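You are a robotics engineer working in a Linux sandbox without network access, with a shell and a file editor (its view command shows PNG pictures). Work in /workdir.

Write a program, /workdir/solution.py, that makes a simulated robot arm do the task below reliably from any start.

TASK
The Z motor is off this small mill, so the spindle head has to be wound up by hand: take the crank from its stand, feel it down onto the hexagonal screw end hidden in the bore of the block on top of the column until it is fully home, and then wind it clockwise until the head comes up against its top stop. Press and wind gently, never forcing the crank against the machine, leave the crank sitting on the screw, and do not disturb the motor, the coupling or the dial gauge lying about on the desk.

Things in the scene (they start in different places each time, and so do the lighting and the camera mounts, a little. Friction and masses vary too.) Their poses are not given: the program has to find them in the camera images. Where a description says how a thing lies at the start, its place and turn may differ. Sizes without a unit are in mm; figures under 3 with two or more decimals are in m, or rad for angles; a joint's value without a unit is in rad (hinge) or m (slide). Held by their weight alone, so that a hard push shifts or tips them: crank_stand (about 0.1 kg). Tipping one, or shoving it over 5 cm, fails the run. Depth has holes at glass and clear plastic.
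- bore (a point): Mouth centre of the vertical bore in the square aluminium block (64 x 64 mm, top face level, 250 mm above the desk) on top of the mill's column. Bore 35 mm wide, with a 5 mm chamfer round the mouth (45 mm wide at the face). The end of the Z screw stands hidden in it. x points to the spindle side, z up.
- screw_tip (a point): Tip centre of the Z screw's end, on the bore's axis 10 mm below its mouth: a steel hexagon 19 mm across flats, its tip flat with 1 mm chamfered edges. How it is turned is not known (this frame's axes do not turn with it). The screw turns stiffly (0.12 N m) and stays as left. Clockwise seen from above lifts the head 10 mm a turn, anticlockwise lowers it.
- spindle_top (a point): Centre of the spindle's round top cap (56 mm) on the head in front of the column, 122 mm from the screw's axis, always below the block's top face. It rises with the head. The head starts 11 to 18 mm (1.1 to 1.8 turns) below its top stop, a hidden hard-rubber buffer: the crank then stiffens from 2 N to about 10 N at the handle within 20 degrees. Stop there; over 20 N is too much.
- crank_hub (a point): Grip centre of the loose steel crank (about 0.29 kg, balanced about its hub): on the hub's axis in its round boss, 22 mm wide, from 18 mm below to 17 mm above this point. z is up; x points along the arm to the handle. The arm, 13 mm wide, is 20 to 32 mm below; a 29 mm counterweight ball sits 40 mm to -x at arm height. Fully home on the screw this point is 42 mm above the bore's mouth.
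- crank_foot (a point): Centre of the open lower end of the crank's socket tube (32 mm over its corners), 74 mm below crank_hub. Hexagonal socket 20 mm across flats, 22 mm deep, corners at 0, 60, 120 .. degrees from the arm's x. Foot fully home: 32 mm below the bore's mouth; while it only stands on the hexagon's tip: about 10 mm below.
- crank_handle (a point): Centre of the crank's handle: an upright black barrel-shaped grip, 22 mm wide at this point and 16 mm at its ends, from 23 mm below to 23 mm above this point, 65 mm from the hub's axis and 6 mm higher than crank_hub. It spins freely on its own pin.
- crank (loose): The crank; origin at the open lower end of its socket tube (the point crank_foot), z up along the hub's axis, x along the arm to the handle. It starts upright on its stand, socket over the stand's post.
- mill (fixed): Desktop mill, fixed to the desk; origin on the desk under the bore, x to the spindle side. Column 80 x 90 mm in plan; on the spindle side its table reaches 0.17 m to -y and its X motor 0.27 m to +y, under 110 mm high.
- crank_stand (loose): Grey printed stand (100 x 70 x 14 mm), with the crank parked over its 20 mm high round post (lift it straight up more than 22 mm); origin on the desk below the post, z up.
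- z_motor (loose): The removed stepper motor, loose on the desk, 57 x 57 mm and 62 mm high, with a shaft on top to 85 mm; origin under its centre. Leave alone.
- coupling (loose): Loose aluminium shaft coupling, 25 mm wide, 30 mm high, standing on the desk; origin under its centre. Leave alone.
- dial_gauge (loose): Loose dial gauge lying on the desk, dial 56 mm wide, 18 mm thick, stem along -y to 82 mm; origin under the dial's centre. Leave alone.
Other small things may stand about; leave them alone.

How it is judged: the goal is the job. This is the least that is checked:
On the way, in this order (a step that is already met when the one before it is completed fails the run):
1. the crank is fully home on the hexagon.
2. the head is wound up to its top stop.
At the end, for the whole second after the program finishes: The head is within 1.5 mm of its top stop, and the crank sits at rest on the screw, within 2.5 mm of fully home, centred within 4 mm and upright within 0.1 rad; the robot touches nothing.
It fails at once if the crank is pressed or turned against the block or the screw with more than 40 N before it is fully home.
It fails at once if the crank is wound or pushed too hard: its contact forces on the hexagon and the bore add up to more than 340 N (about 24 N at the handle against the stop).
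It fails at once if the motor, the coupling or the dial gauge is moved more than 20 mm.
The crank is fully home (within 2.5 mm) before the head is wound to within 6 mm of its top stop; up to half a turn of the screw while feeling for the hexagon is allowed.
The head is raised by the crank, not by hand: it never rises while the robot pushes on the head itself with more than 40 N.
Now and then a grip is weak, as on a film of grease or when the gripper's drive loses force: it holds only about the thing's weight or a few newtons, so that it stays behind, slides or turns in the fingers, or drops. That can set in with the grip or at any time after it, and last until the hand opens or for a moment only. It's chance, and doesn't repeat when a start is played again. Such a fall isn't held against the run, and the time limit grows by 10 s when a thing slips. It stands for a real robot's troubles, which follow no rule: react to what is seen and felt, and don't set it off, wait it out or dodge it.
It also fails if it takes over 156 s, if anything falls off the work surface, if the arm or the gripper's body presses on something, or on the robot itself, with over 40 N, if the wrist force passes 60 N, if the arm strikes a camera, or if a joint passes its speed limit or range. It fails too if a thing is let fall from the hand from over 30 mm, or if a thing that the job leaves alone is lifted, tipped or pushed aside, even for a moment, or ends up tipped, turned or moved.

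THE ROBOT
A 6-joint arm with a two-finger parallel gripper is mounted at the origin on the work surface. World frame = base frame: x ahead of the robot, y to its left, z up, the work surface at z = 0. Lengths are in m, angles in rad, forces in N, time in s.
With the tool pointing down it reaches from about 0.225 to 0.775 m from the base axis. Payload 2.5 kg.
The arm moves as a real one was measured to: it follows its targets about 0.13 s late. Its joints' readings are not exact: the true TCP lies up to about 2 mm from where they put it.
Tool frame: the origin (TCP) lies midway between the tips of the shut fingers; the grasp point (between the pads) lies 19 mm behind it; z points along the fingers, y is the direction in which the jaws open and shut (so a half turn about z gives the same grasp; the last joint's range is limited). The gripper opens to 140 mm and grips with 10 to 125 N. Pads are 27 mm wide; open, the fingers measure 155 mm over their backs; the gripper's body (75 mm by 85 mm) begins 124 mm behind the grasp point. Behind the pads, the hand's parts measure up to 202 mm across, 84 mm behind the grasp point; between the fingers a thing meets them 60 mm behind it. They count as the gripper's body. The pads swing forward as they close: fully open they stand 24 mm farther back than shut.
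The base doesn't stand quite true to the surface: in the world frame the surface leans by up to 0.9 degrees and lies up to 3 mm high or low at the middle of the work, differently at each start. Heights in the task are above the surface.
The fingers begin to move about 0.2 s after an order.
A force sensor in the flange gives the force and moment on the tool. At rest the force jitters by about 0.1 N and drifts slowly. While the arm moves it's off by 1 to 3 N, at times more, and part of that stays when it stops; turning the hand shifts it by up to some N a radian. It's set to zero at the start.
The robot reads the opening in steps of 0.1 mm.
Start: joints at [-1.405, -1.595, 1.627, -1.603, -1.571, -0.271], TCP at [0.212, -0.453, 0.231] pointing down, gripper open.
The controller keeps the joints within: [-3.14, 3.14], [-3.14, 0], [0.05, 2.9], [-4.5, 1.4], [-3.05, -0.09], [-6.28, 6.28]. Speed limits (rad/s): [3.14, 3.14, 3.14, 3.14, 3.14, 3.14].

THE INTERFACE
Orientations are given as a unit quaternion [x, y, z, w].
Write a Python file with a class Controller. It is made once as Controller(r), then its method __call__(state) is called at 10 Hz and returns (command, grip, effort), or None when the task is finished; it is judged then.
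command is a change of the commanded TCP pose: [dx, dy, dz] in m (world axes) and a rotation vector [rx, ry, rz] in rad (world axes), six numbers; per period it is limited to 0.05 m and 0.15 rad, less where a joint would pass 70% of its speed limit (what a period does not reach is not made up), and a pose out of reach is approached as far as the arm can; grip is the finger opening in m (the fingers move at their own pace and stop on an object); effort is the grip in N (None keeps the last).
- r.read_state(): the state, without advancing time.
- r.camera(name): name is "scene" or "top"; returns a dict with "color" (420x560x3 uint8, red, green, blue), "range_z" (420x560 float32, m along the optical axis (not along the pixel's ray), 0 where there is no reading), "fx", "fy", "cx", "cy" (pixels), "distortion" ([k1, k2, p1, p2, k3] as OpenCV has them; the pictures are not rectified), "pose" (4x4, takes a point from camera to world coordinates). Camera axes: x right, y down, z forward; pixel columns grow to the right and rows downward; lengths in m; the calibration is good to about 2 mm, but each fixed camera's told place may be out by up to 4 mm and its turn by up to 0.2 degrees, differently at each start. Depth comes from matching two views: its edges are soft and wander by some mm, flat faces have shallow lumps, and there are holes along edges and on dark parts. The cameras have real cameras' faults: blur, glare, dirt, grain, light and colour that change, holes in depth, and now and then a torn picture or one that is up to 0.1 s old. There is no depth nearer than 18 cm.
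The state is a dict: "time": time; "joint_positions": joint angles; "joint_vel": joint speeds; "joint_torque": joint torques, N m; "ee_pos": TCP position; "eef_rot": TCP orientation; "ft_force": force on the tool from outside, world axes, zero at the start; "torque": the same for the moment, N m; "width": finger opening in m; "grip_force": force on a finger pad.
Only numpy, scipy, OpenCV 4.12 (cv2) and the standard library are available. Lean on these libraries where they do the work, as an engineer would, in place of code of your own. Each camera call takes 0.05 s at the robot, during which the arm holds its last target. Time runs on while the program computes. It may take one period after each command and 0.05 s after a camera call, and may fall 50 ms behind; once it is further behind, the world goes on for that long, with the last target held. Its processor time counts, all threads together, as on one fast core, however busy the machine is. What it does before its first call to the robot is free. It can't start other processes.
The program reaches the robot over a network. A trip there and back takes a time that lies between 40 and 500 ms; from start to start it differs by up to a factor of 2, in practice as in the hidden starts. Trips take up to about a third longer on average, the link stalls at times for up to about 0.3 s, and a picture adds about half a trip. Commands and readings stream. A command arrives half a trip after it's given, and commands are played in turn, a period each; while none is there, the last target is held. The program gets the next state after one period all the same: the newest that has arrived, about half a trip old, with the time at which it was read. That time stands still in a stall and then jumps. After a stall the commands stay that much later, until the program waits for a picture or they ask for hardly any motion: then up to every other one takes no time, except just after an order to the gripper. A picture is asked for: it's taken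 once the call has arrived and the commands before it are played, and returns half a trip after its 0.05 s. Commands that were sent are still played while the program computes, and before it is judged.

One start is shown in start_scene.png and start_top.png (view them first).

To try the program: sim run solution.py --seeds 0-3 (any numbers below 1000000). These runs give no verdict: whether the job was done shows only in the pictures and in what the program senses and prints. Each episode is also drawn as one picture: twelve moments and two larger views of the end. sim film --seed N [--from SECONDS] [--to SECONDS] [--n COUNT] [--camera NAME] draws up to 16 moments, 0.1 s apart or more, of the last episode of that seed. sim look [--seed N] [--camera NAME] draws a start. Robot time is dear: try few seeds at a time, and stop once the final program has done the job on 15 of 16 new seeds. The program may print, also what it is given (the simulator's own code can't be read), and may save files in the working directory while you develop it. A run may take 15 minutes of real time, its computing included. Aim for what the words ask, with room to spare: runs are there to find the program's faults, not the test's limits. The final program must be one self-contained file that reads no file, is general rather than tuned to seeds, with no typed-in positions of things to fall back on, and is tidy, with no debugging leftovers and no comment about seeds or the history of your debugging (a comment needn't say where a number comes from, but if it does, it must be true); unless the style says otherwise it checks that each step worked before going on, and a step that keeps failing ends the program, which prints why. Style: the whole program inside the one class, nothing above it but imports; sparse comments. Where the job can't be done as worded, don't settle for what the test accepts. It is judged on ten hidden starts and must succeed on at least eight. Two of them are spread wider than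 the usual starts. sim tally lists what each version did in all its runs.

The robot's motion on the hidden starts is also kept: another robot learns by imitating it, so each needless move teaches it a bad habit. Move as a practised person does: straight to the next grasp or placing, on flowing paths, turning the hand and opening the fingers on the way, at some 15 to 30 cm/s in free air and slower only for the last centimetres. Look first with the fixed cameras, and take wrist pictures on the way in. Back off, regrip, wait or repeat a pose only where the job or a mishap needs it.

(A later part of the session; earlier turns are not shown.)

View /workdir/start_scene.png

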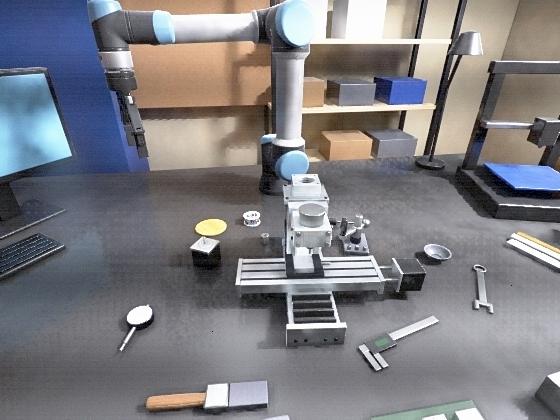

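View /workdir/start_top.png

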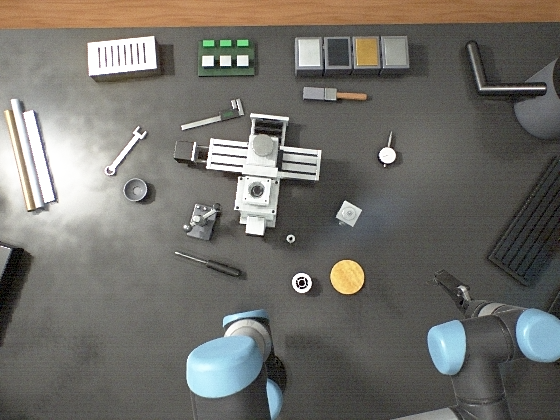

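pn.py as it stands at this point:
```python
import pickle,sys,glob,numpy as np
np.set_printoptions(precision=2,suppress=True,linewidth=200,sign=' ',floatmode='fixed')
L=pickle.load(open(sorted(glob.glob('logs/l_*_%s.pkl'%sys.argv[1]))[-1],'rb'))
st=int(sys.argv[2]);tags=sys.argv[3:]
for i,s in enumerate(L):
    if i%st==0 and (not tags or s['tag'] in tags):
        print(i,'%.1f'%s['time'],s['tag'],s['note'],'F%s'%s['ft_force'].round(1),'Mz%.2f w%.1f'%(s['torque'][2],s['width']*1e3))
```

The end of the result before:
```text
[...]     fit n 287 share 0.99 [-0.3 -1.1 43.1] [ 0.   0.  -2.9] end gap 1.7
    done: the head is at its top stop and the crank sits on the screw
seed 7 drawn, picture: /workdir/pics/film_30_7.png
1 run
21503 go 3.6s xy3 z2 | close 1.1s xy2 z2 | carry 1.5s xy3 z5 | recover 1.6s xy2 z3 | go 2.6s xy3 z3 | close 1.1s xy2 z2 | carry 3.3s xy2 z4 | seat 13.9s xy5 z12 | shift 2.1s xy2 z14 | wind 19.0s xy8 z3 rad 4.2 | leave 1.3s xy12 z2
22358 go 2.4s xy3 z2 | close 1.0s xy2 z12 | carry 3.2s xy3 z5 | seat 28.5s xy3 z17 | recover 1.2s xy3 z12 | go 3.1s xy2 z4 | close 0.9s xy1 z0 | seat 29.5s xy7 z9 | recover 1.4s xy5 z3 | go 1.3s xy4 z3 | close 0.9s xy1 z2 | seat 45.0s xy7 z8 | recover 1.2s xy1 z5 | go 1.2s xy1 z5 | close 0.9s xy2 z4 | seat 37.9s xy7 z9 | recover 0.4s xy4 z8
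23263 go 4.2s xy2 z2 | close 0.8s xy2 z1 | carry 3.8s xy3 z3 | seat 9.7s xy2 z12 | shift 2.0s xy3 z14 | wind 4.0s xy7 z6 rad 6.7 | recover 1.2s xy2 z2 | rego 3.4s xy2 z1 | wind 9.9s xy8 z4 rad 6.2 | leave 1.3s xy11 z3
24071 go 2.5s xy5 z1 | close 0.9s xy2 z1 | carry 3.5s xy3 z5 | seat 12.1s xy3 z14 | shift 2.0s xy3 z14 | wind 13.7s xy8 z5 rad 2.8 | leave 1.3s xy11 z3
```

```bash
cd /workdir; python3 pn.py 22358 12 seat | cut -c1-150; sim film --seed 11 --from 38 --to 80 --n 12
```

```text
72 9.9 seat sunk -25.2 depth -4.2 turned 0 yaw -6.5 f [ 0.1 -0.2  0.9] tw -0.00 ax [0. 0.] D 7.0 F[ 0.80 -0.50 -1.60] Mz-0.01 w18.6
84 11.1 seat sunk -1.4 depth 0.9 turned 0 yaw -6.5 f [ 0.  -0.1  0.1] tw -0.01 ax [0. 0.] D 7.0 F[ 1.50 -0.10 -2.10] Mz-0.01 w18.6
96 12.4 seat sunk 3.4 depth 6.5 turned 0 yaw -6.5 f [ 0.  -0.1  0.3] tw 0.00 ax [0. 0.] D 7.0 F[ 1.60  0.10 -1.70] Mz0.00 w18.6
108 13.5 seat sunk 8.8 depth 10.1 turned 0 yaw -6.5 f [ 0.  -0.1 -0.1] tw -0.00 ax [0. 0.] D 7.0 F[ 1.40  0.70 -2.20] Mz-0.00 w18.6
120 14.8 seat sunk 11.1 depth 12.7 turned 0 yaw -6.5 f [0.  0.  3.3] tw 0.01 ax [0. 0.] D 7.0 F[ 0.90  0.90  1.20] Mz0.01 w23.5
132 15.9 seat sunk 14.3 depth 18.1 turned 0 yaw -6.5 f [0.1 0.1 3. ] tw 0.00 ax [0. 0.] D 7.0 F[ 1.70  0.50  0.90] Mz0.00 w23.5
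144 17.2 seat sunk 20.7 depth 24.2 turned 0 yaw -6.5 f [-0.2  0.3  5.1] tw -0.00 ax [-0.  0.] D 7.0 F[ 0.90 -0.00  3.00] Mz-0.00 w23.5
156 18.4 seat sunk 22.5 depth 24.2 turned 4 yaw -10.9 f [ 0.2 -0.3  2.6] tw -0.00 ax [-0.1  0. ] D 7.0 F[ 2.20 -0.20  0.50] Mz-0.00 w23.5
168 19.5 seat sunk 23.4 depth 24.3 turned 4 yaw -7.6 f [ 0.  -0.9 13.6] tw 0.03 ax [-0.  -0.2] D 7.0 F[ 0.90 -0.20 11.60] Mz0.03 w23.5
180 20.7 seat sunk 23.5 depth 24.3 turned 7 yaw -14.2 f [-0.1 -0.4 13.1] tw -0.00 ax [-0.  -0.4] D 7.0 F[  0.50   0.40  11.00] Mz-0.00 w23.5
192 21.9 seat sunk 23.5 depth 24.3 turned 13 yaw -16.3 f [ 0.3  0.4 12.8] tw 0.12 ax [-0.  -0.4] D 7.0 F[  0.90   1.00  10.70] Mz0.11 w23.5
204 23.1 seat sunk 23.5 depth 24.3 turned 25 yaw -26.3 f [ 0.3 -0.1 12.9] tw -0.01 ax [ 0.  -0.4] D 7.0 F[  1.70   0.00  10.80] Mz-0.01 w23.5
216 24.4 seat sunk 23.5 depth 24.3 turned 26 yaw -22.7 f [ 0.3  0.7 12.2] tw 0.06 ax [ 0.1 -0.1] D 7.0 F[  1.00   0.70  10.20] Mz0.06 w23.5
228 25.6 seat sunk 23.5 depth 24.3 turned 39 yaw -34.5 f [ 0.1  0.4 13.1] tw 0.13 ax [ 0.1 -0.1] D 7.0 F[  0.10   0.20  11.00] Mz0.13 w23.5
240 26.7 seat sunk 23.5 depth 24.3 turned 42 yaw -33.1 f [ 0.3  0.3 12.4] tw -0.00 ax [0.2 0.2] D 7.0 F[  1.00   0.40  10.30] Mz-0.00 w23.5
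252 27.9 seat sunk 23.5 depth 24.3 turned 52 yaw -41.0 f [-0.1  0.9 12.7] tw 0.13 ax [0.1 0.3] D 7.0 F[  0.10   0.70  10.60] Mz0.13 w23.5
264 29.1 seat sunk 23.5 depth 24.3 turned 59 yaw -45.3 f [-0.   0.  12.6] tw -0.07 ax [0.2 0.5] D 7.0 F[-0.10  0.00 10.50] Mz-0.07 w23.5
276 30.4 seat sunk 23.5 depth 24.3 turned 65 yaw -47.4 f [ 0.3  1.5 12.5] tw 0.13 ax [0.2 0.8] D 7.0 F[-0.20  1.10 10.50] Mz0.13 w23.5
288 31.6 seat sunk 23.5 depth 24.3 turned 77 yaw -57.5 f [-0.3  0.3 12.5] tw 0.00 ax [0.3 1. ] D 7.0 F[-0.10  0.50 10.40] Mz0.00 w23.5
300 32.8 seat sunk 23.5 depth 24.3 turned 78 yaw -53.9 f [ 0.5  0.8 12. ] tw 0.05 ax [0.3 1.5] D 7.0 F[  0.30   0.70  10.00] Mz0.05 w23.5
312 34.0 seat sunk 23.6 depth 24.3 turned 91 yaw -66.1 f [-0.   0.8 12.6] tw 0.12 ax [0.3 1.5] D 7.0 F[-0.20  0.90 10.50] Mz0.12 w23.5
324 35.2 seat sunk 23.6 depth 24.3 turned 94 yaw -64.9 f [ 0.3  0.2 11.9] tw -0.03 ax [0.5 2. ] D 7.0 F[-0.10  0.80  9.80] Mz-0.03 w23.5
336 36.4 seat sunk 23.6 depth 24.3 turned 104 yaw -72.7 f [ 0.6  1.6 11.6] tw 0.13 ax [0.5 2.2] D 7.0 F[-0.00  1.60  9.50] Mz0.13 w23.5
348 37.5 seat sunk 23.6 depth 24.3 turned 112 yaw -77.3 f [-0.1 -0.  11.6] tw -0.07 ax [0.8 2.6] D 7.0 F[-0.80  0.10  9.50] Mz-0.07 w23.5
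408 44.3 seat sunk 10.2 depth 11.8 turned 0 yaw -14.1 f [-0.4 -1.8  3.3] tw -0.00 ax [-0.2 -1. ] D 7.0 F[ 0.80 -1.60  0.80] Mz-0.01 w22.1
420 45.5 seat sunk 12.4 depth 14.0 turned 0 yaw -14.1 f [-0.1 -0.   3.1] tw -0.01 ax [-0.3 -1.1] D 7.0 F[ 1.30 -0.10  0.60] Mz-0.02 w21.6
432 46.7 seat sunk 15.5 depth 19.2 turned 0 yaw -14.1 f [-0.1 -0.4  3.7] tw -0.01 ax [-0.3 -1.1] D 7.0 F[ 1.60 -0.40  1.30] Mz-0.02 w21.6
444 47.9 seat sunk 22.0 depth 25.4 turned 0 yaw -14.1 f [-0.2 -0.7  3.7] tw -0.00 ax [-0.3 -1.2] D 7.0 F[ 1.30 -0.20  1.30] Mz-0.01 w21.9
456 49.1 seat sunk 25.8 depth 26.8 turned 1 yaw -15.5 f [ 0.5  1.9 12.1] tw 0.02 ax [-0.3 -1.3] D 7.0 F[ 1.40  2.30  9.60] Mz0.01 w27.4
468 50.3 seat sunk 26.5 depth 28.5 turned 17 yaw -31.4 f [0.3 0.3 3.9] tw 0.01 ax [-0.1 -0.3] D 7.0 F[ 1.70 -0.20  1.50] Mz0.01 w28.6
480 51.5 seat sunk 30.2 depth 31.0 turned 17 yaw -31.0 f [-0.2 -0.3  3.2] tw 0.01 ax [-0.1 -0.3] D 7.0 F[ 0.30 -0.40  0.80] Mz0.00 w29.2
492 52.7 seat sunk 31.5 depth 32.5 turned 17 yaw -30.9 f [-0.2 -0.4  3.3] tw 0.01 ax [-0.2 -0.4] D 7.0 F[ 0.40 -0.40  0.80] Mz0.01 w29.2
504 53.9 seat sunk 33.1 depth 33.9 turned 17 yaw -30.9 f [-0.2 -0.4  3.5] tw 0.01 ax [-0.2 -0.5] D 7.0 F[ 0.40  0.20  1.10] Mz0.01 w29.4
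516 55.1 seat sunk 34.4 depth 35.4 turned 17 yaw -30.8 f [-0.2 -0.4  3.6] tw 0.01 ax [-0.2 -0.6] D 7.0 F[ 0.30 -0.20  1.10] Mz0.00 w29.4
528 56.3 seat sunk 36.0 depth 36.9 turned 17 yaw -30.7 f [-0.2 -0.4  3.7] tw 0.00 ax [-0.3 -0.6] D 7.0 F[ 0.60 -0.40  1.30] Mz-0.01 w29.5
540 57.5 seat sunk 37.4 depth 38.4 turned 17 yaw -30.6 f [-0.2 -0.4  3.8] tw 0.01 ax [-0.3 -0.7] D 7.0 F[ 0.10 -0.20  1.40] Mz0.00 w29.5
552 58.7 seat sunk 39.0 depth 40.0 turned 17 yaw -30.4 f [-0.2 -0.4  3.6] tw 0.01 ax [-0.4 -0.8] D 7.0 F[ 0.90 -0.40  1.10] Mz0.00 w29.5
564 59.9 seat sunk 40.5 depth 41.4 turned 17 yaw -30.4 f [-0.2 -0.4  3.6] tw 0.02 ax [-0.4 -0.9] D 7.0 F[ 0.50 -0.20  1.10] Mz0.01 w29.7
576 61.1 seat sunk 42.0 depth 42.9 turned 17 yaw -30.4 f [-0.2 -0.4  3.7] tw 0.02 ax [-0.5 -1. ] D 7.0 F[ 0.60 -0.10  1.20] Mz0.01 w29.7
588 62.3 seat sunk 43.4 depth 44.4 turned 17 yaw -30.3 f [-0.2 -0.4  4.1] tw 0.01 ax [-0.5 -1. ] D 7.0 F[ 0.60 -0.10  1.60] Mz0.00 w29.7
600 63.5 seat sunk 45.0 depth 46.0 turned 17 yaw -30.2 f [-0.2 -0.3  3.3] tw 0.02 ax [-0.6 -1.1] D 7.0 F[ 0.90  0.30  0.80] Mz0.01 w29.7
612 64.7 seat sunk 46.5 depth 47.5 turned 17 yaw -30.2 f [-0.2 -0.4  3.3] tw 0.02 ax [-0.6 -1.2] D 7.0 F[ 0.50  0.10  0.80] Mz0.01 w29.7
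624 65.9 seat sunk 48.1 depth 49.1 turned 17 yaw -30.2 f [-0.2 -0.3  3.7] tw 0.00 ax [-0.6 -1.2] D 7.0 F[ 0.60 -0.60  1.30] Mz-0.01 w29.8
636 67.1 seat sunk 49.6 depth 50.6 turned 17 yaw -30.2 f [-0.2 -0.4  3.6] tw 0.01 ax [-0.7 -1.3] D 7.0 F[ 0.40 -0.30  1.20] Mz0.00 w29.8
648 68.3 seat sunk 51.1 depth 52.1 turned 17 yaw -30.1 f [-0.2 -0.4  4.1] tw 0.02 ax [-0.7 -1.3] D 7.0 F[ 0.90 -0.20  1.70] Mz0.01 w29.8
660 69.5 seat sunk 52.7 depth 53.6 turned 17 yaw -30.1 f [-0.2 -0.3  3.5] tw 0.01 ax [-0.7 -1.4] D 7.0 F[ 0.90 -0.50  1.00] Mz-0.00 w29.8
672 70.7 seat sunk 54.2 depth 55.1 turned 17 yaw -30.1 f [-0.2 -0.3  4. ] tw -0.00 ax [-0.7 -1.4] D 7.0 F[ 0.80 -0.60  1.60] Mz-0.01 w29.8
684 71.9 seat sunk 55.6 depth 56.6 turned 17 yaw -30.1 f [-0.2 -0.3  3.9] tw 0.00 ax [-0.7 -1.5] D 7.0 F[ 0.80 -0.70  1.50] Mz-0.00 w29.8
696 73.1 seat sunk 57.1 depth 57.9 turned 17 yaw -30.1 f [-0.3 -0.3  6.6] tw -0.00 ax [-0.8 -1.5] D 7.0 F[ 0.40 -0.60  4.10] Mz-0.01 w29.9
744 78.7 seat sunk 10.6 depth 11.0 turned 10 yaw -20.6 f [-4.4  3.2 14.6] tw 0.17 ax [-1.   0.2] D 7.0 F[-3.60  3.50 12.20] Mz0.17 w18.3
756 79.9 seat sunk 10.6 depth 11.2 turned 10 yaw -17.7 f [-1.2  1.2 10.8] tw -0.11 ax [-2.3  2.1] D 7.0 F[ 0.00  1.90  8.40] Mz-0.11 w18.3
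768 81.1 seat sunk 10.6 depth 11.3 turned 15 yaw -23.5 f [ 0.2 -0.8 10.6] tw 0.17 ax [-2.6  1.7] D 7.0 F[ 0.50 -0.60  8.30] Mz0.17 w18.3
780 82.2 seat sunk 10.7 depth 11.3 turned 15 yaw -21.0 f [ 0.2  0.8 11.2] tw -0.10 ax [-2.3  2.1] D 7.0 F[ 1.20  0.60  8.80] Mz-0.10 w18.3
792 83.5 seat sunk 10.6 depth 11.3 turned 19 yaw -25.9 f [ 0.3  0.1 10.8] tw 0.18 ax [-2.3  2.1] D 7.0 F[ 1.60 -0.30  8.50] Mz0.18 w18.3
804 84.7 seat sunk 10.6 depth 11.3 turned 19 yaw -24.8 f [-0.3 -0.  11.5] tw -0.11 ax [-2.1  2.4] D 7.0 F[ 0.70  0.30  9.20] Mz-0.11 w18.3
816 85.9 seat sunk 10.6 depth 11.3 turned 20 yaw -25.7 f [ 0.4  0.2 10.2] tw 0.18 ax [-2.2  2.3] D 7.0 F[ 1.20  0.00  7.80] Mz0.18 w18.3
828 87.1 seat sunk 10.6 depth 11.3 turned 20 yaw -24.8 f [-0.3 -0.2 11.4] tw -0.10 ax [-2.2  2.3] D 7.0 F[ 1.00 -0.20  9.00] Mz-0.10 w18.3
840 88.2 seat sunk 10.6 depth 11.3 turned 25 yaw -29.6 f [ 0.6  0.3 11. ] tw 0.18 ax [-2.2  2.3] D 7.0 F[ 1.70  0.20  8.60] Mz0.18 w18.3
852 89.5 seat sunk 10.7 depth 11.3 turned 25 yaw -28.2 f [-0.3  0.1 11.3] tw -0.11 ax [-1.8  2.7] D 7.0 F[ 0.30  0.20  9.00] Mz-0.11 w18.3
864 90.7 seat sunk 10.7 depth 11.3 turned 28 yaw -30.9 f [ 0.4  0.  11.1] tw 0.18 ax [-1.9  2.6] D 7.0 F[ 1.40  0.10  8.70] Mz0.19 w18.3
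876 91.9 seat sunk 10.7 depth 11.3 turned 28 yaw -30.7 f [-0.5 -0.2 11.6] tw -0.11 ax [-1.7  2.8] D 7.0 F[ 0.20 -0.30  9.20] Mz-0.11 w18.3
888 93.1 seat sunk 10.6 depth 11.3 turned 30 yaw -32.6 f [ 1.   0.6 10.7] tw 0.19 ax [-1.7  2.8] D 7.0 F[ 1.10  0.50  8.40] Mz0.19 w18.3
900 94.3 seat sunk 10.6 depth 11.3 turned 30 yaw -33.4 f [-0.7 -0.4 11.6] tw -0.11 ax [-1.5  2.9] D 7.0 F[ 0.10 -0.20  9.30] Mz-0.11 w18.3
912 95.5 seat sunk 10.7 depth 11.3 turned 32 yaw -32.5 f [ 0.3  0.1 11.3] tw 0.11 ax [-1.6  2.9] D 7.0 F[ 0.70 -0.00  8.90] Mz0.11 w18.3
924 96.7 seat sunk 10.7 depth 11.3 turned 32 yaw -33.6 f [-0.5 -0.3 11.6] tw -0.11 ax [-1.6  2.9] D 7.0 F[-0.10 -0.70  9.30] Mz-0.11 w18.3
936 97.9 seat sunk 10.7 depth 11.3 turned 36 yaw -36.5 f [ 1.4  1.  10.5] tw 0.19 ax [-1.5  3. ] D 7.0 F[ 1.20  0.40  8.10] Mz0.19 w18.3
948 99.1 seat sunk 10.7 depth 11.3 turned 36 yaw -36.9 f [-0.9 -0.5 12.1] tw -0.12 ax [-1.1  3.3] D 7.0 F[ 0.00 -0.90  9.70] Mz-0.12 w18.3
960 100.2 seat sunk 10.6 depth 11.3 turned 39 yaw -37.8 f [ 0.8  0.3 10.8] tw 0.18 ax [-1.2  3.2] D 7.0 F[ 1.50 -0.10  8.50] Mz0.18 w18.3
972 101.5 seat sunk 10.7 depth 11.3 turned 39 yaw -39.0 f [-0.7 -0.2 11.5] tw -0.11 ax [-1.1  3.3] D 7.0 F[ 0.00 -0.90  9.10] Mz-0.11 w18.3
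984 102.7 seat sunk 10.6 depth 11.3 turned 42 yaw -39.0 f [ 1.1  0.6 11.3] tw 0.17 ax [-0.9  3.4] D 7.0 F[ 1.00  0.30  8.90] Mz0.18 w18.3
996 103.8 seat sunk 10.6 depth 11.3 turned 42 yaw -41.5 f [-0.7 -0.3 11.3] tw -0.09 ax [-0.9  3.4] D 7.0 F[-0.20 -0.20  9.00] Mz-0.08 w18.3
1008 105.1 seat sunk 10.7 depth 11.3 turned 44 yaw -39.3 f [ 0.1  0.  11.7] tw 0.00 ax [-0.9  3.4] D 7.0 F[ 0.60  0.10  9.40] Mz0.01 w18.3
1020 106.3 seat sunk 10.7 depth 11.3 turned 44 yaw -41.2 f [-0.6 -0.2 11.9] tw -0.11 ax [-1.   3.4] D 7.0 F[ 0.10 -0.40  9.60] Mz-0.11 w18.3
1032 107.5 seat sunk 10.6 depth 11.3 turned 48 yaw -42.3 f [ 1.7  0.9 10.6] tw 0.18 ax [-0.7  3.5] D 7.0 F[ 2.10  0.40  8.30] Mz0.18 w18.3
1044 108.7 seat sunk 10.7 depth 11.3 turned 48 yaw -44.8 f [-0.9 -0.4 12.1] tw -0.07 ax [-0.6  3.6] D 7.0 F[-0.20 -0.60  9.80] Mz-0.07 w18.3
1056 109.9 seat sunk 10.6 depth 11.3 turned 51 yaw -43.8 f [ 1.1  0.5 10.6] tw 0.13 ax [-0.5  3.6] D 7.0 F[ 1.00  0.40  8.20] Mz0.13 w18.3
1068 111.1 seat sunk 10.7 depth 11.3 turned 52 yaw -48.1 f [-0.6 -0.2 11.2] tw -0.01 ax [-0.5  3.7] D 7.0 F[-0.60 -0.30  8.80] Mz-0.01 w18.3
1080 112.3 seat sunk 10.6 depth 11.3 turned 55 yaw -46.4 f [ 1.4  0.7 10.6] tw 0.08 ax [-0.1  3.8] D 7.0 F[ 1.50  0.50  8.20] Mz0.08 w18.3
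1092 113.5 seat sunk 10.7 depth 11.3 turned 58 yaw -52.8 f [-0.6 -0.3 11.7] tw 0.03 ax [-0.1  3.9] D 7.0 F[-0.30 -0.50  9.30] Mz0.03 w18.3
1104 114.7 seat sunk 10.6 depth 11.3 turned 60 yaw -49.4 f [ 1.3  0.6 10.4] tw 0.03 ax [0.3 4. ] D 7.0 F[ 1.50 -0.00  8.10] Mz0.04 w18.3
1116 115.9 seat sunk 10.6 depth 11.3 turned 62 yaw -56.3 f [-0.5 -0.3 12. ] tw 0.09 ax [0.2 4. ] D 7.0 F[-0.20 -0.40  9.60] Mz0.09 w18.3
1128 117.1 seat sunk 10.7 depth 11.3 turned 62 yaw -51.2 f [ 0.7  0.4 11. ] tw -0.02 ax [0.5 4.1] D 7.0 F[ 1.30  0.20  8.70] Mz-0.02 w18.3
1140 118.3 seat sunk 10.7 depth 11.3 turned 67 yaw -58.8 f [-0.2 -0.2 11.9] tw 0.13 ax [0.4 4. ] D 7.0 F[-0.20 -0.50  9.60] Mz0.13 w18.3
1152 119.5 seat sunk 10.6 depth 11.3 turned 67 yaw -54.7 f [ 0.8  0.5 10.9] tw -0.06 ax [0.9 4.2] D 7.0 F[ 0.90  0.50  8.50] Mz-0.06 w18.3
1164 120.7 seat sunk 10.7 depth 11.3 turned 71 yaw -61.3 f [-0.1 -0.2 11.2] tw 0.16 ax [0.7 4.1] D 7.0 F[ 0.10 -0.60  8.90] Mz0.16 w18.3
1176 121.8 seat sunk 10.7 depth 11.3 turned 71 yaw -58.2 f [ 0.7  0.5 10.5] tw -0.08 ax [1.3 4.3] D 7.0 F[ 0.50  0.80  8.10] Mz-0.08 w18.3
1224 127.4 seat sunk 12.4 depth 13.4 turned 0 yaw -62.4 f [-0.8  0.7  7.7] tw -0.03 ax [-0.9 -0.5] D 7.0 F[-0.80  0.10  5.40] Mz-0.03 w18.5
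1236 128.7 seat sunk 12.6 depth 13.4 turned 3 yaw -61.0 f [ 0.5  1.9 13.3] tw -0.08 ax [-0.4  0.7] D 7.0 F[  0.80   2.20  11.10] Mz-0.08 w18.3
1248 129.9 seat sunk 12.6 depth 13.3 turned 12 yaw -66.9 f [3.2 0.6 9.5] tw 0.21 ax [-0.3  1. ] D 7.0 F[ 3.20  0.80  7.30] Mz0.21 w18.3
1260 131.1 seat sunk 12.6 depth 13.3 turned 12 yaw -67.7 f [-2.1 -0.4 12.7] tw -0.12 ax [0.5 1.1] D 7.0 F[-1.80 -0.50 10.40] Mz-0.12 w18.3
1272 132.3 seat sunk 12.6 depth 13.3 turned 15 yaw -67.8 f [ 2.   0.1 11. ] tw 0.18 ax [0.2 1. ] D 7.0 F[ 1.90  0.10  8.70] Mz0.18 w18.3
1284 133.4 seat sunk 12.6 depth 13.3 turned 15 yaw -70.1 f [-1.3 -0.1 12.7] tw -0.07 ax [0.3 1. ] D 7.0 F[-0.90 -0.20 10.50] Mz-0.06 w18.3
1296 134.7 seat sunk 12.6 depth 13.3 turned 17 yaw -68.4 f [ 1.6  0.2 11.1] tw 0.08 ax [0.6 1. ] D 7.0 F[ 1.10  0.40  8.80] Mz0.08 w18.3
1308 135.9 seat sunk 12.6 depth 13.3 turned 20 yaw -75.0 f [-0.9 -0.1 12.2] tw 0.05 ax [0.5 1.1] D 7.0 F[-1.30  0.00  9.90] Mz0.05 w18.3
1320 137.1 seat sunk 12.6 depth 13.3 turned 20 yaw -70.0 f [ 1.2  0.2 11. ] tw -0.02 ax [1.  1.1] D 7.0 F[ 1.90 -0.10  8.70] Mz-0.02 w18.3
1332 138.2 seat sunk 12.6 depth 13.3 turned 25 yaw -77.6 f [-0.8 -0.2 12.1] tw 0.11 ax [0.6 1.1] D 7.0 F[-0.70 -0.40  9.90] Mz0.11 w18.3
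1344 139.4 seat sunk 12.6 depth 13.3 turned 25 yaw -73.6 f [ 1.3  0.3 11.1] tw -0.08 ax [1.5 1.1] D 7.0 F[ 1.40 -0.10  8.90] Mz-0.07 w18.3
1356 140.6 seat sunk 12.6 depth 13.3 turned 28 yaw -78.4 f [-0.5 -0.3 12.1] tw 0.17 ax [1.  1.1] D 7.0 F[-0.00  0.40  9.90] Mz0.17 w18.3
1368 141.9 seat sunk 12.6 depth 13.3 turned 28 yaw -76.3 f [-0.   0.2 11.6] tw -0.11 ax [1.6 1.1] D 7.0 F[-0.20  0.70  9.30] Mz-0.11 w18.3
1380 143.1 seat sunk 12.6 depth 13.3 turned 30 yaw -79.2 f [ 0.8 -0.2 11.5] tw 0.19 ax [1.3 1.1] D 7.0 F[ 0.80 -0.10  9.30] Mz0.19 w18.3
1392 144.3 seat sunk 12.6 depth 13.3 turned 30 yaw -78.7 f [-0.8  0.2 12.3] tw -0.13 ax [1.9 1.1] D 7.0 F[-1.00  0.20 10.00] Mz-0.13 w18.3
1404 145.5 seat sunk 12.6 depth 13.3 turned 33 yaw -80.5 f [ 1.7 -0.2 10.6] tw 0.19 ax [1.6 1.1] D 7.0 F[ 1.50 -0.10  8.40] Mz0.19 w18.3
1416 146.6 seat sunk 12.6 depth 13.3 turned 33 yaw -81.3 f [-1.4  0.2 12.4] tw -0.13 ax [2.  1.1] D 7.0 F[-2.00  0.30 10.20] Mz-0.12 w18.3
1428 147.9 seat sunk 12.6 depth 13.3 turned 36 yaw -81.5 f [ 2.2 -0.3 10.2] tw 0.18 ax [2.  1.1] D 7.0 F[ 2.10 -0.10  8.00] Mz0.18 w18.3
1440 149.0 seat sunk 12.6 depth 13.3 turned 36 yaw -84.3 f [-1.4  0.2 12.1] tw -0.08 ax [2.1 1.1] D 7.0 F[-1.70  0.00  9.80] Mz-0.08 w18.3
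1452 150.2 seat sunk 12.6 depth 13.3 turned 41 yaw -84.5 f [ 2.7 -0.4 10.6] tw 0.15 ax [2.5 1. ] D 7.0 F[ 2.00  0.10  8.40] Mz0.15 w18.3
1464 151.4 seat sunk 12.6 depth 13.3 turned 41 yaw -87.6 f [-2.   0.2 13.2] tw -0.03 ax [2.5 1. ] D 7.0 F[-2.50  1.20 10.90] Mz-0.03 w18.3
1476 152.7 seat sunk 12.6 depth 13.3 turned 44 yaw -85.9 f [ 2.3 -0.3 10.7] tw 0.09 ax [2.8 0.9] D 7.0 F[ 1.70  0.10  8.40] Mz0.09 w18.3
1488 153.8 seat sunk 12.6 depth 13.3 turned 46 yaw -92.6 f [-1.4  0.1 12.5] tw 0.03 ax [2.7 1. ] D 7.0 F[-2.40  0.60 10.20] Mz0.03 w18.3
1500 155.0 seat sunk 12.6 depth 13.3 turned 49 yaw -90.9 f [ 3.6 -0.8  9.9] tw 0.18 ax [3.4 0.8] D 7.0 F[ 3.00 -0.90  7.70] Mz0.18 w18.3
1512 156.2 seat sunk 12.6 depth 13.3 turned 64 yaw -104.5 f [-2.1  0.3 13.3] tw 0.04 ax [3.7 0.8] D 7.0 F[-3.30  0.90 11.10] Mz0.04 w18.3
1524 157.4 seat sunk 12.6 depth 13.3 turned 64 yaw -99.0 f [ 3.7 -1.3  9.2] tw 0.07 ax [4.6 0.4] D 7.0 F[ 2.30 -0.90  7.00] Mz0.07 w18.3
1536 158.6 seat sunk 12.6 depth 13.3 turned 78 yaw -112.6 f [-1.5  0.1 12.8] tw 0.15 ax [4.9 0.3] D 7.0 F[-2.30 -0.00 10.50] Mz0.15 w18.3
1548 159.8 seat sunk 12.6 depth 13.3 turned 81 yaw -110.9 f [ 2.3 -1.1 10.5] tw -0.05 ax [ 5.7 -0.3] D 7.0 F[ 1.50 -0.50  8.20] Mz-0.05 w18.3
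1560 161.0 seat sunk 12.6 depth 13.3 turned 93 yaw -120.7 f [ 0.2 -0.6 11. ] tw 0.16 ax [ 5.7 -0.3] D 7.0 F[-0.80  0.60  8.70] Mz0.16 w18.3
1572 162.2 seat sunk 12.6 depth 13.3 turned 99 yaw -122.8 f [ 1.3 -0.7 11.3] tw -0.11 ax [ 6.9 -1.2] D 7.0 F[ 0.70  0.50  9.10] Mz-0.11 w18.3
1584 163.5 seat sunk 12.6 depth 13.3 turned 109 yaw -130.7 f [ 0.8 -1.3 11.1] tw 0.17 ax [ 6.5 -1.1] D 7.0 F[-0.50 -0.40  8.80] Mz0.18 w18.3
picture: /workdir/pics/part_0_11.png
```

```bash
cd /workdir; python3 pn.py 22358 1 seat | awk '($1>=148&&$1<=200)||($1>=732&&$1<=775)' | cut -c1-135; python3 -c "
import pickle,glob
L=pickle.load(open(glob.glob('logs/l_*_22358.pkl')[0],'rb'))
print([(i,round(s['width']*1e3,1),round(s['grip_force'],1)) for i,s in enumerate(L) if 395<i<470 and i%2])"
```

View /workdir/pics/part_0_11.png

```text
148 17.5 seat sunk 21.8 depth 22.2 turned 0 yaw -6.5 f [-1.6  1.2 14.3] tw -0.00 ax [-0.2  0.1] D 7.0 F[-0.80  1.40 12.20] Mz-0.00 w23.
149 17.6 seat sunk 22.1 depth 22.5 turned 0 yaw -6.5 f [-2.2  0.8 16.5] tw 0.01 ax [-0.3  0.2] D 7.0 F[-1.10  1.30 14.40] Mz0.00 w23.5
150 17.8 seat sunk 23.2 depth 22.7 turned 0 yaw -6.5 f [ 0.8 -0.6 11.4] tw -0.02 ax [-0.2  0.2] D 7.0 F[ 2.60 -0.40  9.40] Mz-0.02 w23.
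151 17.9 seat sunk 23.3 depth 23.0 turned 0 yaw -6.6 f [ 0.9 -0.6 11.6] tw -0.02 ax [-0.2  0.1] D 7.0 F[ 2.20 -0.30  9.50] Mz-0.02 w23.
152 18.0 seat sunk 23.4 depth 23.3 turned 1 yaw -8.0 f [ 1.  -0.6 11.3] tw -0.02 ax [-0.2  0.1] D 7.0 F[ 2.70 -0.20  9.30] Mz-0.02 w23.
153 18.1 seat sunk 23.4 depth 23.5 turned 3 yaw -9.5 f [ 1.  -0.6 11.4] tw -0.03 ax [-0.1  0.1] D 7.0 F[ 2.50 -0.40  9.30] Mz-0.03 w23.
154 18.1 seat sunk 23.3 depth 23.8 turned 4 yaw -10.9 f [ 1.1 -0.8  9.7] tw -0.02 ax [-0.1  0.1] D 7.0 F[ 2.80 -0.60  7.60] Mz-0.02 w23
155 18.2 seat sunk 22.7 depth 24.1 turned 4 yaw -10.9 f [ 0.3 -0.4  2.3] tw 0.00 ax [-0.1  0.1] D 7.0 F[ 2.00  0.10  0.20] Mz-0.00 w23.
156 18.4 seat sunk 22.5 depth 24.2 turned 4 yaw -10.9 f [ 0.2 -0.3  2.6] tw -0.00 ax [-0.1  0. ] D 7.0 F[ 2.20 -0.20  0.50] Mz-0.00 w23
157 18.4 seat sunk 22.6 depth 24.3 turned 4 yaw -10.9 f [ 0.2 -0.4  2.5] tw -0.00 ax [-0.1  0. ] D 7.0 F[ 1.40 -0.40  0.40] Mz-0.00 w23
158 18.5 seat sunk 22.7 depth 24.3 turned 4 yaw -10.9 f [ 0.2 -0.5  3.6] tw 0.00 ax [-0.1  0. ] D 7.0 F[ 1.30 -0.30  1.50] Mz0.00 w23.5
159 18.5 seat sunk 22.8 depth 24.3 turned 4 yaw -10.9 f [ 0.2 -0.5  4.8] tw 0.01 ax [-0.1  0. ] D 7.0 F[ 1.80 -0.70  2.80] Mz0.01 w23.5
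160 18.8 seat sunk 23.1 depth 24.3 turned 4 yaw -10.8 f [ 0.3 -0.8  8.5] tw 0.02 ax [-0.1 -0. ] D 7.0 F[ 1.20 -0.20  6.40] Mz0.02 w23.5
161 18.8 seat sunk 23.2 depth 24.3 turned 4 yaw -10.6 f [ 0.3 -0.9  9.6] tw 0.03 ax [-0. -0.] D 7.0 F[ 1.40 -0.30  7.60] Mz0.03 w23.5
162 18.9 seat sunk 23.3 depth 24.3 turned 4 yaw -10.2 f [ 0.2 -0.9 11.1] tw 0.05 ax [-0.  -0.1] D 7.0 F[ 1.20 -0.20  9.00] Mz0.04 w23.5
163 19.1 seat sunk 23.4 depth 24.3 turned 4 yaw -9.7 f [ 0.1 -0.9 13.2] tw 0.06 ax [-0.  -0.1] D 7.0 F[ 1.00 -0.30 11.10] Mz0.06 w23.5
164 19.1 seat sunk 23.4 depth 24.3 turned 4 yaw -9.2 f [ 0.  -0.8 13.5] tw 0.06 ax [-0.  -0.1] D 7.0 F[  1.10   0.00  11.40] Mz0.06 w23
165 19.2 seat sunk 23.4 depth 24.3 turned 4 yaw -8.8 f [ 0.  -0.8 13.8] tw 0.05 ax [-0.  -0.1] D 7.0 F[ 0.70 -0.40 11.70] Mz0.05 w23.5
166 19.4 seat sunk 23.4 depth 24.3 turned 4 yaw -8.3 f [ 0.  -0.8 13.5] tw 0.05 ax [-0.  -0.2] D 7.0 F[ 0.90 -0.40 11.40] Mz0.05 w23.5
167 19.5 seat sunk 23.5 depth 24.3 turned 4 yaw -7.9 f [ 0.  -0.9 13.4] tw 0.05 ax [-0.  -0.2] D 7.0 F[  0.90   0.30  11.30] Mz0.05 w23
168 19.5 seat sunk 23.4 depth 24.3 turned 4 yaw -7.6 f [ 0.  -0.9 13.6] tw 0.03 ax [-0.  -0.2] D 7.0 F[ 0.90 -0.20 11.60] Mz0.03 w23.5
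169 19.7 seat sunk 23.4 depth 24.3 turned 4 yaw -7.6 f [ 0.  -0.8 13.3] tw 0.01 ax [-0.  -0.3] D 7.0 F[ 1.20 -0.20 11.30] Mz0.01 w23.5
170 19.7 seat sunk 23.4 depth 24.3 turned 4 yaw -7.6 f [ 0.  -0.8 13.3] tw -0.01 ax [-0.  -0.3] D 7.0 F[ 1.60 -0.40 11.30] Mz-0.01 w23.
171 19.9 seat sunk 23.4 depth 24.3 turned 4 yaw -8.1 f [ 0.1 -0.8 13.3] tw -0.05 ax [-0.  -0.3] D 7.0 F[ 1.20 -0.60 11.20] Mz-0.05 w23.
172 19.9 seat sunk 23.4 depth 24.3 turned 4 yaw -8.5 f [ 0.1 -0.8 13.3] tw -0.05 ax [-0.  -0.3] D 7.0 F[ 1.40 -0.80 11.20] Mz-0.05 w23.
173 20.0 seat sunk 23.4 depth 24.3 turned 4 yaw -9.0 f [ 0.  -0.8 13. ] tw -0.06 ax [-0.  -0.4] D 7.0 F[ 1.30 -0.90 10.90] Mz-0.06 w23.
174 20.2 seat sunk 23.5 depth 24.3 turned 4 yaw -9.5 f [-0.1 -0.7 13. ] tw -0.08 ax [-0.  -0.4] D 7.0 F[ 1.20 -0.30 10.90] Mz-0.08 w23.
175 20.3 seat sunk 23.5 depth 24.3 turned 4 yaw -9.9 f [-0.1 -0.7 13.1] tw -0.06 ax [-0.  -0.4] D 7.0 F[ 1.40 -0.10 11.00] Mz-0.06 w23.
176 20.3 seat sunk 23.4 depth 24.3 turned 4 yaw -10.4 f [-0.1 -0.6 12.9] tw -0.07 ax [-0.  -0.4] D 7.0 F[ 1.10 -0.30 10.80] Mz-0.07 w23
177 20.4 seat sunk 23.4 depth 24.3 turned 4 yaw -10.8 f [-0.1 -0.6 12.9] tw -0.07 ax [-0.  -0.4] D 7.0 F[ 1.00 -0.20 10.80] Mz-0.07 w23
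178 20.6 seat sunk 23.5 depth 24.3 turned 4 yaw -11.3 f [-0.1 -0.5 13.3] tw -0.05 ax [-0.  -0.4] D 7.0 F[  1.20   0.10  11.30] Mz-0.05 
179 20.7 seat sunk 23.5 depth 24.3 turned 6 yaw -12.7 f [-0.1 -0.4 13.3] tw -0.03 ax [-0.  -0.4] D 7.0 F[  0.60   0.10  11.20] Mz-0.03 
180 20.7 seat sunk 23.5 depth 24.3 turned 7 yaw -14.2 f [-0.1 -0.4 13.1] tw -0.00 ax [-0.  -0.4] D 7.0 F[  0.50   0.40  11.00] Mz-0.00 
181 20.9 seat sunk 23.5 depth 24.3 turned 9 yaw -15.6 f [-0.1 -0.2 13.6] tw 0.02 ax [-0.  -0.4] D 7.0 F[  0.80   0.20  11.50] Mz0.02 w2
182 20.9 seat sunk 23.5 depth 24.3 turned 10 yaw -17.1 f [-0.1 -0.1 13.5] tw 0.04 ax [-0.  -0.4] D 7.0 F[  0.40   0.50  11.50] Mz0.04 w
183 21.1 seat sunk 23.5 depth 24.3 turned 12 yaw -18.5 f [-0.1 -0.1 13.7] tw 0.06 ax [-0.  -0.4] D 7.0 F[  0.50   0.70  11.60] Mz0.06 w
184 21.1 seat sunk 23.5 depth 24.3 turned 13 yaw -20.0 f [-0.1  0.  14. ] tw 0.08 ax [-0.  -0.4] D 7.0 F[  1.00   0.80  11.90] Mz0.08 w
185 21.3 seat sunk 23.5 depth 24.3 turned 13 yaw -19.5 f [-0.1  0.1 13.8] tw 0.09 ax [-0.  -0.4] D 7.0 F[  1.70   0.70  11.70] Mz0.09 w
186 21.4 seat sunk 23.5 depth 24.3 turned 13 yaw -19.1 f [ 0.2  0.2 13.1] tw 0.10 ax [-0.  -0.4] D 7.0 F[  1.30   0.40  11.00] Mz0.10 w
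187 21.4 seat sunk 23.5 depth 24.3 turned 13 yaw -18.6 f [ 0.3  0.2 13.5] tw 0.11 ax [-0.  -0.4] D 7.0 F[  1.40   0.40  11.50] Mz0.11 w
188 21.6 seat sunk 23.5 depth 24.3 turned 13 yaw -18.1 f [ 0.3  0.3 13. ] tw 0.11 ax [-0.  -0.4] D 7.0 F[  0.80   0.50  10.90] Mz0.11 w
189 21.6 seat sunk 23.5 depth 24.3 turned 13 yaw -17.7 f [ 0.3  0.3 12.3] tw 0.12 ax [-0.  -0.4] D 7.0 F[  1.20   1.10  10.30] Mz0.12 w
190 21.8 seat sunk 23.5 depth 24.3 turned 13 yaw -17.2 f [ 0.3  0.4 12.7] tw 0.13 ax [-0.  -0.4] D 7.0 F[  0.80   0.90  10.60] Mz0.12 w
191 21.9 seat sunk 23.5 depth 24.3 turned 13 yaw -16.8 f [ 0.3  0.4 12.4] tw 0.13 ax [-0.  -0.4] D 7.0 F[  0.90   0.70  10.30] Mz0.13 w
192 21.9 seat sunk 23.5 depth 24.3 turned 13 yaw -16.3 f [ 0.3  0.4 12.8] tw 0.12 ax [-0.  -0.4] D 7.0 F[  0.90   1.00  10.70] Mz0.11 w
193 22.1 seat sunk 23.5 depth 24.3 turned 13 yaw -15.9 f [ 0.4  0.3 12.5] tw 0.10 ax [ 0.  -0.4] D 7.0 F[  1.40   0.80  10.40] Mz0.10 w
194 22.2 seat sunk 23.5 depth 24.3 turned 13 yaw -15.4 f [ 0.5  0.2 12.5] tw 0.07 ax [ 0.  -0.4] D 7.0 F[  1.50   0.10  10.40] Mz0.07 w
195 22.3 seat sunk 23.5 depth 24.3 turned 13 yaw -15.0 f [ 0.5  0.1 12. ] tw 0.04 ax [ 0.  -0.4] D 7.0 F[ 1.40  0.70  9.90] Mz0.04 w23.
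196 22.3 seat sunk 23.5 depth 24.3 turned 13 yaw -14.7 f [ 0.5  0.1 11.8] tw 0.04 ax [ 0.  -0.4] D 7.0 F[ 1.60  0.90  9.70] Mz0.04 w23.
197 22.5 seat sunk 23.5 depth 24.3 turned 15 yaw -16.2 f [ 0.4 -0.  12.4] tw -0.00 ax [ 0.  -0.4] D 7.0 F[  1.80   0.60  10.30] Mz-0.00
198 22.6 seat sunk 23.5 depth 24.3 turned 16 yaw -17.6 f [ 0.4 -0.  12.3] tw -0.01 ax [ 0.  -0.4] D 7.0 F[  1.40   0.40  10.20] Mz-0.02
199 22.6 seat sunk 23.5 depth 24.3 turned 17 yaw -19.1 f [ 0.4 -0.1 12.4] tw -0.02 ax [ 0.  -0.4] D 7.0 F[  1.70   0.30  10.30] Mz-0.03
200 22.8 seat sunk 23.5 depth 24.3 turned 19 yaw -20.5 f [ 0.3 -0.1 12.5] tw -0.04 ax [ 0.  -0.4] D 7.0 F[ 1.70 -0.10 10.40] Mz-0.05 w2
734 77.7 seat sunk 10.4 depth 10.9 turned 0 yaw -11.3 f [-0.8 -0.9  6.7] tw -0.02 ax [-0. -0.] D 7.0 F[-0.30 -0.80  4.40] Mz-0.02 w18.3
735 77.8 seat sunk 10.4 depth 11.2 turned 0 yaw -11.4 f [-0.8 -1.   6.7] tw -0.02 ax [-0.1 -0.1] D 7.0 F[ 0.10 -0.50  4.40] Mz-0.02 w18
736 77.9 seat sunk 10.4 depth 11.2 turned 1 yaw -12.9 f [-0.7 -0.9  6.7] tw -0.02 ax [-0.1 -0.1] D 7.0 F[ 0.00 -0.70  4.30] Mz-0.01 w18
737 78.0 seat sunk 10.4 depth 11.2 turned 3 yaw -14.3 f [-0.7 -0.9  6.9] tw -0.02 ax [-0.1 -0.1] D 7.0 F[-0.10 -0.60  4.50] Mz-0.02 w18
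738 78.1 seat sunk 10.4 depth 11.2 turned 4 yaw -15.8 f [-0.7 -0.9  6.7] tw -0.01 ax [-0.1 -0.2] D 7.0 F[-0.10 -0.40  4.40] Mz-0.01 w18
739 78.2 seat sunk 10.4 depth 11.2 turned 6 yaw -17.2 f [-0.7 -1.   6.7] tw -0.01 ax [-0.2 -0.2] D 7.0 F[-0.10 -0.60  4.40] Mz-0.01 w18
740 78.3 seat sunk 10.4 depth 11.2 turned 7 yaw -18.7 f [-1.2 -0.6  7.4] tw -0.02 ax [-0.2 -0.2] D 7.0 F[-0.60 -0.20  5.00] Mz-0.02 w18
741 78.4 seat sunk 10.4 depth 11.2 turned 9 yaw -20.1 f [-3.3  1.1 11.4] tw -0.03 ax [-0.4 -0.2] D 7.0 F[-2.80  1.40  9.10] Mz-0.03 w18
742 78.5 seat sunk 10.5 depth 10.9 turned 10 yaw -21.6 f [-4.9  2.4 15. ] tw -0.02 ax [-0.6 -0.1] D 7.0 F[-4.00  2.90 12.70] Mz-0.01 w1
743 78.6 seat sunk 10.5 depth 11.0 turned 10 yaw -21.1 f [-4.7  2.8 15.2] tw 0.12 ax [-0.8  0.1] D 7.0 F[-4.30  3.20 12.80] Mz0.12 w18.
744 78.7 seat sunk 10.6 depth 11.0 turned 10 yaw -20.6 f [-4.4  3.2 14.6] tw 0.17 ax [-1.   0.2] D 7.0 F[-3.60  3.50 12.20] Mz0.17 w18.
745 78.8 seat sunk 10.6 depth 11.1 turned 10 yaw -20.2 f [-4.1  3.6 14.6] tw 0.17 ax [-1.2  0.4] D 7.0 F[-3.50  3.70 12.30] Mz0.17 w18.
746 78.9 seat sunk 10.6 depth 11.0 turned 10 yaw -19.7 f [-3.9  4.  15.1] tw 0.18 ax [-1.4  0.6] D 7.0 F[-3.40  4.30 12.80] Mz0.18 w18.
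747 79.0 seat sunk 10.6 depth 11.0 turned 10 yaw -19.3 f [-3.7  4.2 14.6] tw 0.17 ax [-1.6  0.8] D 7.0 F[-3.10  5.40 12.30] Mz0.18 w18.
748 79.1 seat sunk 10.6 depth 11.1 turned 10 yaw -18.8 f [-3.1  4.5 14. ] tw 0.17 ax [-1.7  1. ] D 7.0 F[-2.60  4.20 11.70] Mz0.18 w18.
749 79.2 seat sunk 10.5 depth 11.1 turned 10 yaw -18.4 f [-2.3  4.4 11.5] tw 0.18 ax [-1.8  1.2] D 7.0 F[-1.30  4.60  9.10] Mz0.18 w18.
750 79.3 seat sunk 10.5 depth 11.2 turned 10 yaw -17.9 f [-1.9  4.2 10.9] tw 0.17 ax [-1.9  1.4] D 7.0 F[-0.90  4.50  8.60] Mz0.17 w18.
751 79.4 seat sunk 10.5 depth 11.2 turned 10 yaw -17.4 f [-1.7  4.  11.5] tw 0.14 ax [-2.   1.6] D 7.0 F[-1.20  4.30  9.10] Mz0.14 w18.
752 79.5 seat sunk 10.5 depth 11.2 turned 10 yaw -17.0 f [-1.5  3.5 11.2] tw 0.08 ax [-2.1  1.7] D 7.0 F[-0.40  3.50  8.80] Mz0.09 w18.
753 79.6 seat sunk 10.5 depth 11.2 turned 10 yaw -16.8 f [-1.3  3.  10.8] tw 0.03 ax [-2.1  1.9] D 7.0 F[-0.40  3.50  8.50] Mz0.03 w18.
754 79.7 seat sunk 10.6 depth 11.2 turned 10 yaw -16.8 f [-1.2  2.5 10.7] tw -0.01 ax [-2.2  2. ] D 7.0 F[ 0.40  2.60  8.30] Mz-0.01 w1
755 79.8 seat sunk 10.6 depth 11.2 turned 10 yaw -17.3 f [-1.1  1.9 10.9] tw -0.07 ax [-2.2  2.1] D 7.0 F[ 0.20  1.90  8.60] Mz-0.06 w1
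756 79.9 seat sunk 10.6 depth 11.2 turned 10 yaw -17.7 f [-1.2  1.2 10.8] tw -0.11 ax [-2.3  2.1] D 7.0 F[ 0.00  1.90  8.40] Mz-0.11 w1
757 80.0 seat sunk 10.6 depth 11.2 turned 10 yaw -18.2 f [-1.2  0.7 11.2] tw -0.11 ax [-2.3  2.1] D 7.0 F[ 0.10  1.00  8.90] Mz-0.11 w1
758 80.1 seat sunk 10.6 depth 11.2 turned 10 yaw -18.7 f [-1.2  0.2 11.4] tw -0.12 ax [-2.4  2.1] D 7.0 F[-0.20  0.20  9.10] Mz-0.12 w1
759 80.1 seat sunk 10.6 depth 11.2 turned 10 yaw -19.1 f [-1.1 -0.3 11.3] tw -0.11 ax [-2.4  2.1] D 7.0 F[ 0.20 -0.30  8.90] Mz-0.11 w1
760 80.2 seat sunk 10.6 depth 11.2 turned 10 yaw -19.6 f [-1.1 -0.7 11. ] tw -0.12 ax [-2.5  2.1] D 7.0 F[ 0.10 -0.40  8.60] Mz-0.11 w1
761 80.4 seat sunk 10.6 depth 11.2 turned 10 yaw -20.0 f [-1.  -1.1 10.7] tw -0.11 ax [-2.5  2.1] D 7.0 F[ 0.20 -0.70  8.40] Mz-0.11 w1
762 80.5 seat sunk 10.6 depth 11.2 turned 10 yaw -20.5 f [-0.9 -1.3 11.1] tw -0.07 ax [-2.5  2. ] D 7.0 F[ 0.30 -0.90  8.80] Mz-0.07 w1
763 80.6 seat sunk 10.6 depth 11.2 turned 12 yaw -21.9 f [-0.7 -1.3 10.6] tw -0.01 ax [-2.6  2. ] D 7.0 F[ 0.50 -1.30  8.20] Mz-0.01 w1
764 80.7 seat sunk 10.6 depth 11.3 turned 13 yaw -23.4 f [-0.5 -1.3 10.6] tw 0.04 ax [-2.6  1.9] D 7.0 F[ 1.00 -1.20  8.20] Mz0.04 w18.
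765 80.8 seat sunk 10.6 depth 11.3 turned 15 yaw -24.8 f [-0.3 -1.3 10.6] tw 0.09 ax [-2.6  1.9] D 7.0 F[ 0.70 -0.90  8.20] Mz0.09 w18.
766 80.9 seat sunk 10.6 depth 11.3 turned 15 yaw -24.4 f [-0.2 -1.2 10.5] tw 0.11 ax [-2.6  1.8] D 7.0 F[ 0.30 -1.40  8.20] Mz0.11 w18.
767 80.9 seat sunk 10.6 depth 11.3 turned 15 yaw -23.9 f [-0.2 -1.2 10.5] tw 0.11 ax [-2.6  1.8] D 7.0 F[ 0.30 -1.40  8.20] Mz0.11 w18.
768 81.1 seat sunk 10.6 depth 11.3 turned 15 yaw -23.5 f [ 0.2 -0.8 10.6] tw 0.17 ax [-2.6  1.7] D 7.0 F[ 0.50 -0.60  8.30] Mz0.17 w18.
769 81.2 seat sunk 10.6 depth 11.3 turned 15 yaw -23.0 f [ 0.4 -0.4 10.7] tw 0.18 ax [-2.6  1.7] D 7.0 F[ 0.90 -0.50  8.40] Mz0.18 w18.
770 81.3 seat sunk 10.6 depth 11.3 turned 15 yaw -22.6 f [ 0.5 -0.1 10.8] tw 0.17 ax [-2.6  1.7] D 7.0 F[ 1.80 -0.20  8.50] Mz0.17 w18.
771 81.4 seat sunk 10.6 depth 11.3 turned 15 yaw -22.1 f [ 0.8  0.4 11.2] tw 0.18 ax [-2.6  1.7] D 7.0 F[ 1.70  0.40  8.90] Mz0.18 w18.
772 81.5 seat sunk 10.6 depth 11.3 turned 15 yaw -21.6 f [ 1.   0.8 10.1] tw 0.18 ax [-2.5  1.8] D 7.0 F[ 1.50  1.30  7.80] Mz0.18 w18.
773 81.6 seat sunk 10.6 depth 11.3 turned 15 yaw -21.2 f [ 1.1  1.1 10.4] tw 0.19 ax [-2.5  1.8] D 7.0 F[ 1.80  1.40  8.10] Mz0.19 w18.
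774 81.7 seat sunk 10.6 depth 11.3 turned 15 yaw -20.7 f [ 1.1  1.1 10.6] tw 0.15 ax [-2.4  1.9] D 7.0 F[ 1.70  1.20  8.30] Mz0.15 w18.
775 81.8 seat sunk 10.6 depth 11.3 turned 15 yaw -20.3 f [ 1.   1.1 10.7] tw 0.11 ax [-2.4  1.9] D 7.0 F[ 1.60  0.90  8.30] Mz0.11 w18.
[(397, 52.0, 0.0), (399, 52.0, 0.0), (401, 48.0, 0.0), (403, 18.3, 58.4), (405, 18.3, 58.5), (407, 22.1, 5.9), (409, 22.1, 5.7), (411, 22.1, 3.6), (413, 21.8, 5.6), (415, 21.6, 5.7), (417, 21.6, 5.7), (419, 21.6, 5.8), (421, 21.6, 5.9), (423, 21.6, 6.0), (425, 21.6, 6.1), (427, 21.6, 6.2), (429, 21.6, 6.3), (431, 21.6, 6.6), (433, 21.8, 5.9), (435, 21.8, 5.9), (437, 21.8, 5.9), (439, 21.8, 5.9), (441, 21.9, 5.9), (443, 21.9, 5.9), (445, 21.9, 5.9), (447, 21.9, 6.0), (449, 22.3, 6.0), (451, 25.0, 6.0), (453, 26.4, 5.5), (455, 27.4, 5.9), (457, 27.6, 5.9), (459, 27.6, 5.9), (461, 27.9, 5.9), (463, 28.2, 5.8), (465, 28.3, 5.8), (467, 28.5, 5.9), (469, 28.8, 5.9)]
```

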